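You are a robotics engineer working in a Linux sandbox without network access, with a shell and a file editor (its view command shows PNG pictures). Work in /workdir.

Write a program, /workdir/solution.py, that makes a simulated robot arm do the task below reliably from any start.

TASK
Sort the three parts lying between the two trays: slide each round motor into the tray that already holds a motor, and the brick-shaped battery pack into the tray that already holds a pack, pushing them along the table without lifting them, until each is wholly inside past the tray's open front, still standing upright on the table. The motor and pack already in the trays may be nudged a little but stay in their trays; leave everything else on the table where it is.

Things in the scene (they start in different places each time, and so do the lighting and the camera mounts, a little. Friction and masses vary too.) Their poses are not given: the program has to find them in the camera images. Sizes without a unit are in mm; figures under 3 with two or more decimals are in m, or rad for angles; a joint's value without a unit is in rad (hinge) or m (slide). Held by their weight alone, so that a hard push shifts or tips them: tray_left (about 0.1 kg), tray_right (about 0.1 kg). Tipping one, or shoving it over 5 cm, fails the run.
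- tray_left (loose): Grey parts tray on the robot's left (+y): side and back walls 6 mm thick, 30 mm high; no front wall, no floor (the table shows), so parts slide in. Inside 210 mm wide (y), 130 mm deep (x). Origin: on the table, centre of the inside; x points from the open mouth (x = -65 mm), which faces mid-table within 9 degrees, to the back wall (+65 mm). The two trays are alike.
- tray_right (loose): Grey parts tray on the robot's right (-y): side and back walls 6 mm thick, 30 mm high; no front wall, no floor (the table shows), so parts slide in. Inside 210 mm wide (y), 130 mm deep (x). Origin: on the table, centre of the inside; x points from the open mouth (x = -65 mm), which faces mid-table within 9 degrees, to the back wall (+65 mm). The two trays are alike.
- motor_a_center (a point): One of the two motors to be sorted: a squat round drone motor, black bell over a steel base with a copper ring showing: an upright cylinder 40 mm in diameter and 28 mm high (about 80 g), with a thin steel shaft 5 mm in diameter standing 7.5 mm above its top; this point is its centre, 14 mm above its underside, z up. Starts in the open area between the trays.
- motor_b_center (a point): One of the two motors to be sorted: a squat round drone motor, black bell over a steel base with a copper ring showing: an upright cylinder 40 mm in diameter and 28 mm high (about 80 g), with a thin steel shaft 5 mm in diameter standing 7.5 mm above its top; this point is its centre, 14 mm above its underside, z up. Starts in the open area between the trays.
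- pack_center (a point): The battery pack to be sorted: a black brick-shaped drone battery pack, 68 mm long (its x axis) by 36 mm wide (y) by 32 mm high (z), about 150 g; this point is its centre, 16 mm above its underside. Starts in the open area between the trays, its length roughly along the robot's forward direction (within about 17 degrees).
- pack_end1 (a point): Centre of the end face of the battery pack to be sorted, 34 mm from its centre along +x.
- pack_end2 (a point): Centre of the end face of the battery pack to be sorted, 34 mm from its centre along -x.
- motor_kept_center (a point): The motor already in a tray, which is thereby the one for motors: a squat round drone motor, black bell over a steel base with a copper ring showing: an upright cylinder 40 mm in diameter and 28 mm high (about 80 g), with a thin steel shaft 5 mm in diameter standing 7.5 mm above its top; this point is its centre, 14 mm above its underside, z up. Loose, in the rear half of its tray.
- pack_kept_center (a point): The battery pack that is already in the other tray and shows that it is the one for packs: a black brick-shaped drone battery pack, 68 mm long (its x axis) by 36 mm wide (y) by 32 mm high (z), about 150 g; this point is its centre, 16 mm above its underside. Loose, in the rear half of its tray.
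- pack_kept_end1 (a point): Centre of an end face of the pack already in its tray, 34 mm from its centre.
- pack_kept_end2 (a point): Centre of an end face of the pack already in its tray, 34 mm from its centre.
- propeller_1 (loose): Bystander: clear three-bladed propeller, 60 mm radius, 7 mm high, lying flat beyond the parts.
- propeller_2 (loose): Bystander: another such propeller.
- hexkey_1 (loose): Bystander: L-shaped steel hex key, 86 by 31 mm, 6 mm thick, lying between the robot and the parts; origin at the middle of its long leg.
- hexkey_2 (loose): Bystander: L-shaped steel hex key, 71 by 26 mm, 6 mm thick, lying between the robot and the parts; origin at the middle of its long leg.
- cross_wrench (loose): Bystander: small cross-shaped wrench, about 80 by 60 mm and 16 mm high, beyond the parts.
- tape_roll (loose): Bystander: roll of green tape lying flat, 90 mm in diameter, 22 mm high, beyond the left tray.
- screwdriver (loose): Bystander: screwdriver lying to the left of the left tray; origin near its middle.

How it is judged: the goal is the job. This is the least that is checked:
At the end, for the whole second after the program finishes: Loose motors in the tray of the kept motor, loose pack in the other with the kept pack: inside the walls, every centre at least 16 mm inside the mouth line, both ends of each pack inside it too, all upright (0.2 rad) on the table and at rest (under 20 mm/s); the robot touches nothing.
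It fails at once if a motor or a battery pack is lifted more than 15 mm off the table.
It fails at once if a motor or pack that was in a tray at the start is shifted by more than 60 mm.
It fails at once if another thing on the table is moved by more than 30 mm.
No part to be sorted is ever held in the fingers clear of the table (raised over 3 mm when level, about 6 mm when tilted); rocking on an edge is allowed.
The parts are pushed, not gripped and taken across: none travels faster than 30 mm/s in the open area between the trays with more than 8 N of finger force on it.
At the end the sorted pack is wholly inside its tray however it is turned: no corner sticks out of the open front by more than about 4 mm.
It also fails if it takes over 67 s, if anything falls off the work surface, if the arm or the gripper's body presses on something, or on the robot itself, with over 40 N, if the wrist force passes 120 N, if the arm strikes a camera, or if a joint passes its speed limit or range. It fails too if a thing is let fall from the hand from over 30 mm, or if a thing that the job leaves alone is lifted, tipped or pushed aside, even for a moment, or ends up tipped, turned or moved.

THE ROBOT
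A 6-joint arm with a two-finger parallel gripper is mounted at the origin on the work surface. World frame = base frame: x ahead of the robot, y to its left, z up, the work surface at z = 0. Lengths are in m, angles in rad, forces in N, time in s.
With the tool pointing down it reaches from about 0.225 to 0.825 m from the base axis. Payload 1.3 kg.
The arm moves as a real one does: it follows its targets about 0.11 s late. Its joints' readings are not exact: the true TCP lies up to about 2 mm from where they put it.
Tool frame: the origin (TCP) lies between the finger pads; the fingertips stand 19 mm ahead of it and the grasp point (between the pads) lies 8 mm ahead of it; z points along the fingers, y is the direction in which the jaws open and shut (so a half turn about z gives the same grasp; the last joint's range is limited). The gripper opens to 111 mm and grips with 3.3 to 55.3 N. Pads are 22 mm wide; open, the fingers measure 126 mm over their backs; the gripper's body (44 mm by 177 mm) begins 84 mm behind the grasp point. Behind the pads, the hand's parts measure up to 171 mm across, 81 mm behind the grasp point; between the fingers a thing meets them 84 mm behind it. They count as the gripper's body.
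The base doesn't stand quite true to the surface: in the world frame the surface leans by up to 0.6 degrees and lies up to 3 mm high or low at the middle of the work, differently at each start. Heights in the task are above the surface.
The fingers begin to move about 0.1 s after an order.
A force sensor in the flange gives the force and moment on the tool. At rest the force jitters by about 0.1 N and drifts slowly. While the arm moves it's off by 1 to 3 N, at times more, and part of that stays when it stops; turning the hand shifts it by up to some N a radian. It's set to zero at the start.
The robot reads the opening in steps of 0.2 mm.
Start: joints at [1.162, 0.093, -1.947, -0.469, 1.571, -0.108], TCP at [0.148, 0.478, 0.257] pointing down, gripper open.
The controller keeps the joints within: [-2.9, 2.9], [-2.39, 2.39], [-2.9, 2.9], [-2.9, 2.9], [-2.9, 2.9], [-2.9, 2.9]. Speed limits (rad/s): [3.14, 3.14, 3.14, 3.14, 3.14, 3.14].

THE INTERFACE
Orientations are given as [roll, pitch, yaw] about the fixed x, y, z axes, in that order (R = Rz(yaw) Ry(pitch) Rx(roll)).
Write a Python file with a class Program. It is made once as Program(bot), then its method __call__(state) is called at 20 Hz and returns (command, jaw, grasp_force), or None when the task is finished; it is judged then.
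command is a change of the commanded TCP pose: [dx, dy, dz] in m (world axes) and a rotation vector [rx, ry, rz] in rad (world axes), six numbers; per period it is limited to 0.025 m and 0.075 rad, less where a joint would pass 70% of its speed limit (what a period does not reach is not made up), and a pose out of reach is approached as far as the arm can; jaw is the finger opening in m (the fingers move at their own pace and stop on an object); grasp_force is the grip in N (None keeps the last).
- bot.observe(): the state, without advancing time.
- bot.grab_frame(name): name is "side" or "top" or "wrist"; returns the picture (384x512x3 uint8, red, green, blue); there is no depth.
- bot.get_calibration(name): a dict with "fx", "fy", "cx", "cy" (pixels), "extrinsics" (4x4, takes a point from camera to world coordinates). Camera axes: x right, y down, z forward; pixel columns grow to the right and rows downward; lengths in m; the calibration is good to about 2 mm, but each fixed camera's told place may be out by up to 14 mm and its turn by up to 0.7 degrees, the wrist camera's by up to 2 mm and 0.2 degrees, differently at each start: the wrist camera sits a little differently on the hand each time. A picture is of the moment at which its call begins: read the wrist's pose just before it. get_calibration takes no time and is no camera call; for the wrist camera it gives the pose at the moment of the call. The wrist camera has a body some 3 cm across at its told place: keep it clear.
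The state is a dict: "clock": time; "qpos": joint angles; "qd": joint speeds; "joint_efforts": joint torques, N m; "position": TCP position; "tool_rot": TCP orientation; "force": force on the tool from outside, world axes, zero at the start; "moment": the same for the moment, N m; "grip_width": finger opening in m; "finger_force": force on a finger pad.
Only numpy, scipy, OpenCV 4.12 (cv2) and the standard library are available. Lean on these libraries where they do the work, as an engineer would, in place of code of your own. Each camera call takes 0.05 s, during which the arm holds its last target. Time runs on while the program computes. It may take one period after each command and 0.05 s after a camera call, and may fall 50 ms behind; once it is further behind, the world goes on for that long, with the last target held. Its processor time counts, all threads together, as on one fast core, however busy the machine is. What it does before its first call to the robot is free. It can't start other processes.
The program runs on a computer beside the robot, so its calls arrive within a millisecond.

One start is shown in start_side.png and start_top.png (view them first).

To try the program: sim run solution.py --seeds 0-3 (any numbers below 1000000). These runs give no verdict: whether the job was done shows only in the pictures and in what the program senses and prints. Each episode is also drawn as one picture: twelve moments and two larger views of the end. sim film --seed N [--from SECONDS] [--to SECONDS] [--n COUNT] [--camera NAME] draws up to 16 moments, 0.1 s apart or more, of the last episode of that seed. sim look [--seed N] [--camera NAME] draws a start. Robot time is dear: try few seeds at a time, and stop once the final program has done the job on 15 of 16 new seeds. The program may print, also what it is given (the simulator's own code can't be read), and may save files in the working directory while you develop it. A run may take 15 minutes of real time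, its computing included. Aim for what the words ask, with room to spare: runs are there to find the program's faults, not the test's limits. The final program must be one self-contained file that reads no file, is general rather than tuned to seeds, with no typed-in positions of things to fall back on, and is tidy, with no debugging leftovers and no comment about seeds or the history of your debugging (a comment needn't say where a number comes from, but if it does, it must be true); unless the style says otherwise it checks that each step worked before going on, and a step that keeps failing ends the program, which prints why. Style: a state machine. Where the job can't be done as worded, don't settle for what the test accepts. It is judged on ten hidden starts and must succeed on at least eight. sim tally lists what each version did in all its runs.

View /workdir/start_side.png

View /workdir/start_top.png

```bash
cd /workdir; ls -la; sim --help; sim run --help; sim look --help; sim film --help; python3 -V; nproc
```

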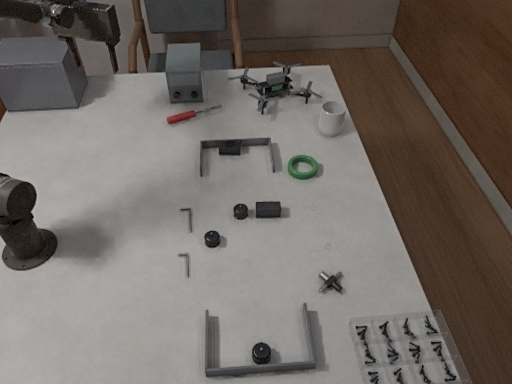

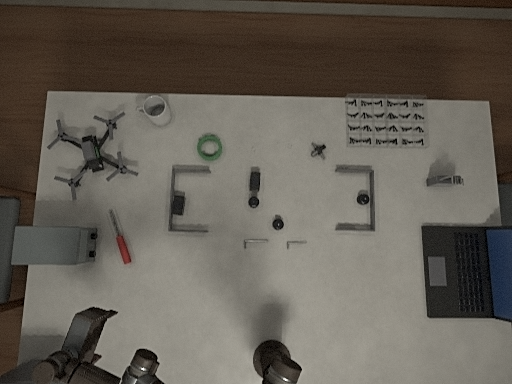

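```text
total 516
drwxr-xr-x  3 agent agent   4096 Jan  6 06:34 .
drwxr-xr-x 23 root  root    4096 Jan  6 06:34 ..
drwxr-xr-x  2 agent agent   4096 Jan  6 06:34 pics
-rw-r--r--  1 agent agent 250086 Jan  1  1970 start_side.png
-rw-r--r--  1 agent agent 261360 Jan  1  1970 start_top.png
usage: sim [-h] {run,look,film,tally} ...

positional arguments:
  {run,look,film,tally}

options:
  -h, --help            show this help message and exit
usage: sim run [-h] [--seeds SEEDS] [--film] program

positional arguments:
  program

options:
  -h, --help     show this help message and exit
  --seeds SEEDS
  --film
usage: sim look [-h] [--seed SEED] [--camera CAMERA]

options:
  -h, --help       show this help message and exit
  --seed SEED
  --camera CAMERA
usage: sim film [-h] [--seed SEED] [--from START] [--to STOP] [--n N]
                [--camera CAMERA]

options:
  -h, --help       show this help message and exit
  --seed SEED
  --from START
  --to STOP
  --n N
  --camera CAMERA
Python 3.13.15
4
```

```bash
cd /workdir; for s in 0 1 2 3 4 5 6 7 8 9 10 11; do sim look --seed $s --camera top; done; sim look --seed 0 --camera wrist; sim look --seed 0 --camera side; ls pics; sim tally
```

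```text
picture: /workdir/pics/look_1.png
picture: /workdir/pics/look_2.png
picture: /workdir/pics/look_3.png
picture: /workdir/pics/look_4.png
picture: /workdir/pics/look_5.png
picture: /workdir/pics/look_6.png
picture: /workdir/pics/look_7.png
picture: /workdir/pics/look_8.png
picture: /workdir/pics/look_9.png
picture: /workdir/pics/look_10.png
picture: /workdir/pics/look_11.png
picture: /workdir/pics/look_12.png
picture: /workdir/pics/look_13.png
picture: /workdir/pics/look_14.png
look_1.png
look_10.png
look_11.png
look_12.png
look_13.png
look_14.png
look_2.png
look_3.png
look_4.png
look_5.png
look_6.png
look_7.png
look_8.png
look_9.png
no runs yet
```

```bash
cd /workdir; python3 -c "
import cv2,numpy as np
ims=[cv2.imread(f'pics/look_{i}.png') for i in range(1,15)]
print([i.shape for i in ims])
c=[cv2.resize(i[110:290,140:410],None,fx=2,fy=2,interpolation=cv2.INTER_CUBIC) for i in ims[:12]]
cv2.imwrite('m.png',np.vstack([np.hstack(c[i:i+3]) for i in range(0,12,3)]))
cv2.imwrite('m2.png',np.hstack(ims[12:]))
"
```

View /workdir/m.png

View /workdir/m2.png

```text
[(384, 512, 3), (384, 512, 3), (384, 512, 3), (384, 512, 3), (384, 512, 3), (384, 512, 3), (384, 512, 3), (384, 512, 3), (384, 512, 3), (384, 512, 3), (384, 512, 3), (384, 512, 3), (384, 512, 3), (384, 512, 3)]
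```

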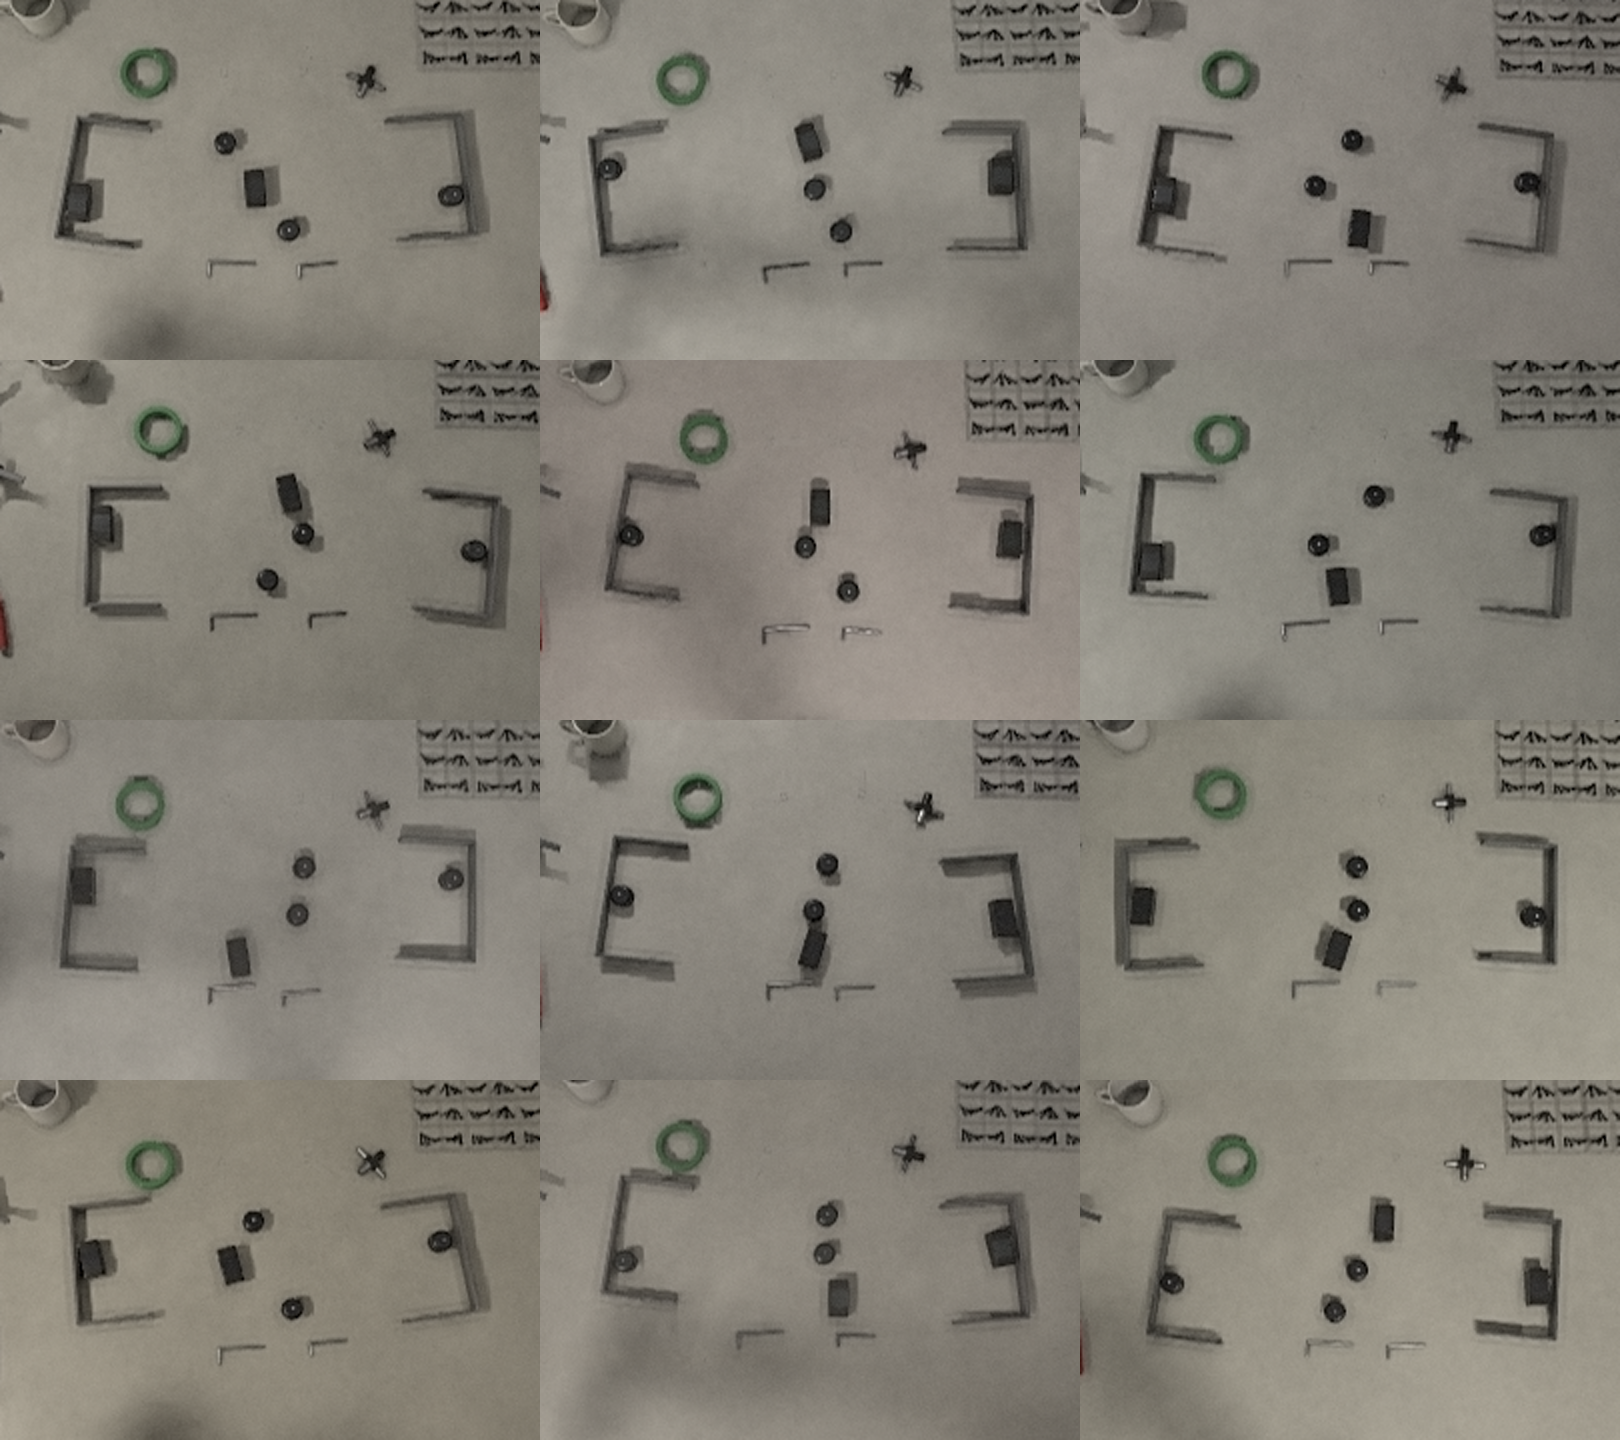

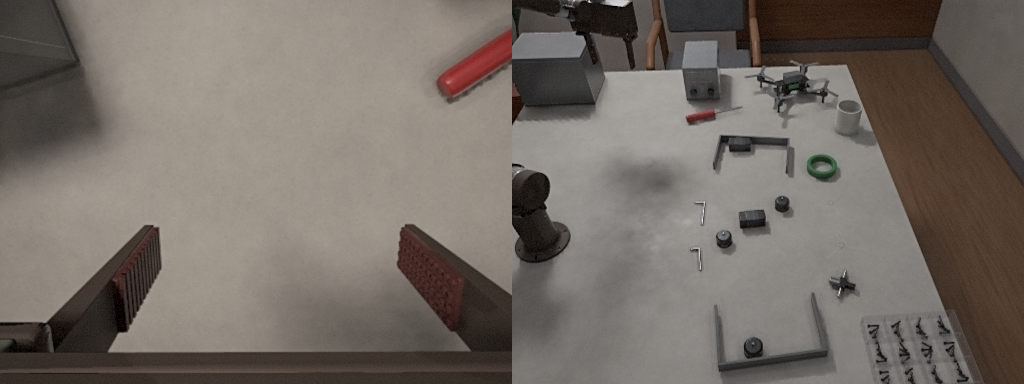

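```bash
cd /workdir; mkdir -p d; cat > probe.py <<'E'
import numpy as np, cv2, pickle, time
from scipy.spatial.transform import Rotation as Rot
np.set_printoptions(precision=4,suppress=True)
def down(yaw): return Rot.from_euler('xyz',[np.pi,0,yaw])
class Program:
    def __init__(s,bot):
        s.bot=bot; st=bot.observe(); print(st)
        for n in ('top','side','wrist'): print(n,bot.get_calibration(n))
        T=np.eye(4);T[:3,:3]=Rot.from_euler('xyz',st['tool_rot']).as_matrix();T[:3,3]=st['position']
        print('cam in tool',np.linalg.inv(T)@bot.get_calibration('wrist')['extrinsics'])
        s.p=np.array(st['position']);s.R=Rot.from_euler('xyz',st['tool_rot']);s.g=s.run();s.rec=[];s.jaw=0.111
    def snap(s,n):
        c=s.bot.get_calibration(n);st=s.bot.observe();im=s.bot.grab_frame(n);s.rec.append((n,c,st,im))
    def go(s,p,R,v=0.35):
        p0=s.p.copy();R0=s.R;rv=(R*R0.inv()).as_rotvec()
        n=int(max(np.linalg.norm(p-p0)/v,np.linalg.norm(rv)/0.95,0.3)*1.5*20)
        for i in range(1,n+1):
            u=i/n;u=u*u*(3-2*u)
            pn=p0+u*(p-p0);Rn=Rot.from_rotvec(rv*u)*R0
            c=np.r_[pn-s.p,(Rn*s.R.inv()).as_rotvec()];s.p=pn;s.R=Rn
            yield c
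        for i in range(8): yield np.zeros(6)
        st=s.bot.observe();print(st['clock'],st['position'],p,st['tool_rot'],st['qpos'],st['force'])
    def run(s):
        s.snap('top');s.snap('side')
        R0=s.R;s.jaw=0.026
        for p in ([.45,.25,.25],[.45,0,.25],[.45,-.25,.25]):
            yield from s.go(np.array(p),R0);s.snap('wrist')
        s.snap('top');s.snap('side')
        yield from s.go(np.array([.48,0,.15]),R0);s.snap('wrist')
        yield from s.go(np.array([.48,0.1,.08]),R0);s.snap('wrist')
        pickle.dump(s.rec,open('d/probe.pkl','wb'))
    def __call__(s,st):
        c=next(s.g,None)
        return None if c is None else (c,s.jaw,10)
E
sim run probe.py --seeds 7
python3 -c "
import pickle,cv2,numpy as np
r=pickle.load(open('d/probe.pkl','rb'));c=[x[3][...,::-1] for x in r]
cv2.imwrite('m.png',np.vstack([np.hstack(c[i:i+3]) for i in range(0,9,3)]))"
```

View /workdir/m.png

```text
seed 7: ran (9.1 s)
  peaks (forces smoothed over 0.04 s; joint_speed as a share of its limit): {'wrist_N': 3.41, 'joint_speed': 0.24}
  printed:
    {'clock': 0.0, 'qpos': array([ 1.1606,  0.0928, -1.9476, -0.4596,  1.5707, -0.1076]), 'qd': array([-0.0016, -0.0004,  0.0021,  0.0002,  0.0001, -0.0009]), 'joint_efforts': array([  0.034 , -16.6564,  11.9809,  -1.616 ,  -0.0069,  -0.0106]), 'position': array([0.1482, 0.4753, 0.2558]), 'tool_rot': array([-3.1406,  0.01  ,  1.2682]), 'force': array([0., 0., 0.]), 'moment': array([ 0.0115, -0.004 , -0.0106]), 'finger_force': 0.0, 'grip_width': 0.1111}
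    top {'fx': 324.09279743494227, 'fy': 324.09279743494227, 'cx': 254.59053355804045, 'cy': 189.01706535957865, 'extrinsics': array([[ 0.0333, -0.9818,  0.1868,  0.3644],
           [-0.9993, -0.029 ,  0.0255,  0.0664],
           [-0.0196, -0.1875, -0.9821,  1.174 ],
           [ 0.    ,  0.    ,  0.    ,  1.    ]])}
    side {'fx': 427.06614397149787, 'fy': 427.06614397149787, 'cx': 260.31724211304163, 'cy': 197.18631890885337, 'extrinsics': array([[ 0.9953, -0.0798,  0.0543,  0.4954],
           [-0.0949, -0.7069,  0.7009, -0.7282],
           [-0.0175, -0.7028, -0.7111,  0.8687],
           [ 0.    ,  0.    ,  0.    ,  1.    ]])}
    wrist {'fx': 374.34203854446764, 'fy': 374.34203854446764, 'cx': 256.20977474598664, 'cy': 187.24885200380388, 'extrinsics': array([[ 0.9549, -0.2872, -0.0757,  0.1605],
           [-0.2971, -0.9242, -0.2402,  0.5447],
           [-0.001 ,  0.2519, -0.9678,  0.4019],
           [ 0.    ,  0.    ,  0.    ,  1.    ]])}
    cam in tool [[ 0.001  -0.9702 -0.2421  0.0685]
     [ 1.      0.0009  0.0002 -0.009 ]
     [ 0.     -0.2421  0.9702 -0.1468]
     [ 0.      0.      0.      1.    ]]
    2.1 [0.4499 0.2522 0.2519] [0.45 0.25 0.25] [-3.1392 -0.0032  1.2686] [ 0.4051  0.1358 -1.9163 -0.4815  1.5747 -0.8635] [-0.1633  0.1634  0.1038]
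    3.6 [0.4504 0.0028 0.2517] [0.45 0.   0.25] [-3.1405 -0.0036  1.27  ] [-0.115  -0.0196 -2.0843 -0.4935  1.5745 -1.3849] [-0.3207  0.2311 -0.0868]
    5.1 [ 0.4504 -0.2463  0.2518] [ 0.45 -0.25  0.25] [ 3.1398 -0.0043  1.2713] [-0.6071  0.1304 -1.9232 -0.4832  1.5754 -1.8784] [-0.2657  0.2581  0.3147]
    6.8 [0.4803 0.0036 0.1522] [0.48 0.   0.15] [ 3.1409 -0.0009  1.2726] [-0.1049  0.2254 -2.1774 -0.8329  1.5715 -1.3775] [ 0.0986 -0.06    0.312 ]
    7.75 [0.4801 0.1014 0.0818] [0.48 0.1  0.08] [ 3.1415 -0.0002  1.268 ] [ 0.0985  0.4159 -2.2194 -1.0647  1.571  -1.1695] [ 0.2042  0.2337 -0.0882]
seed 7 drawn, picture: /workdir/pics/film_1_7.png
1 run
```

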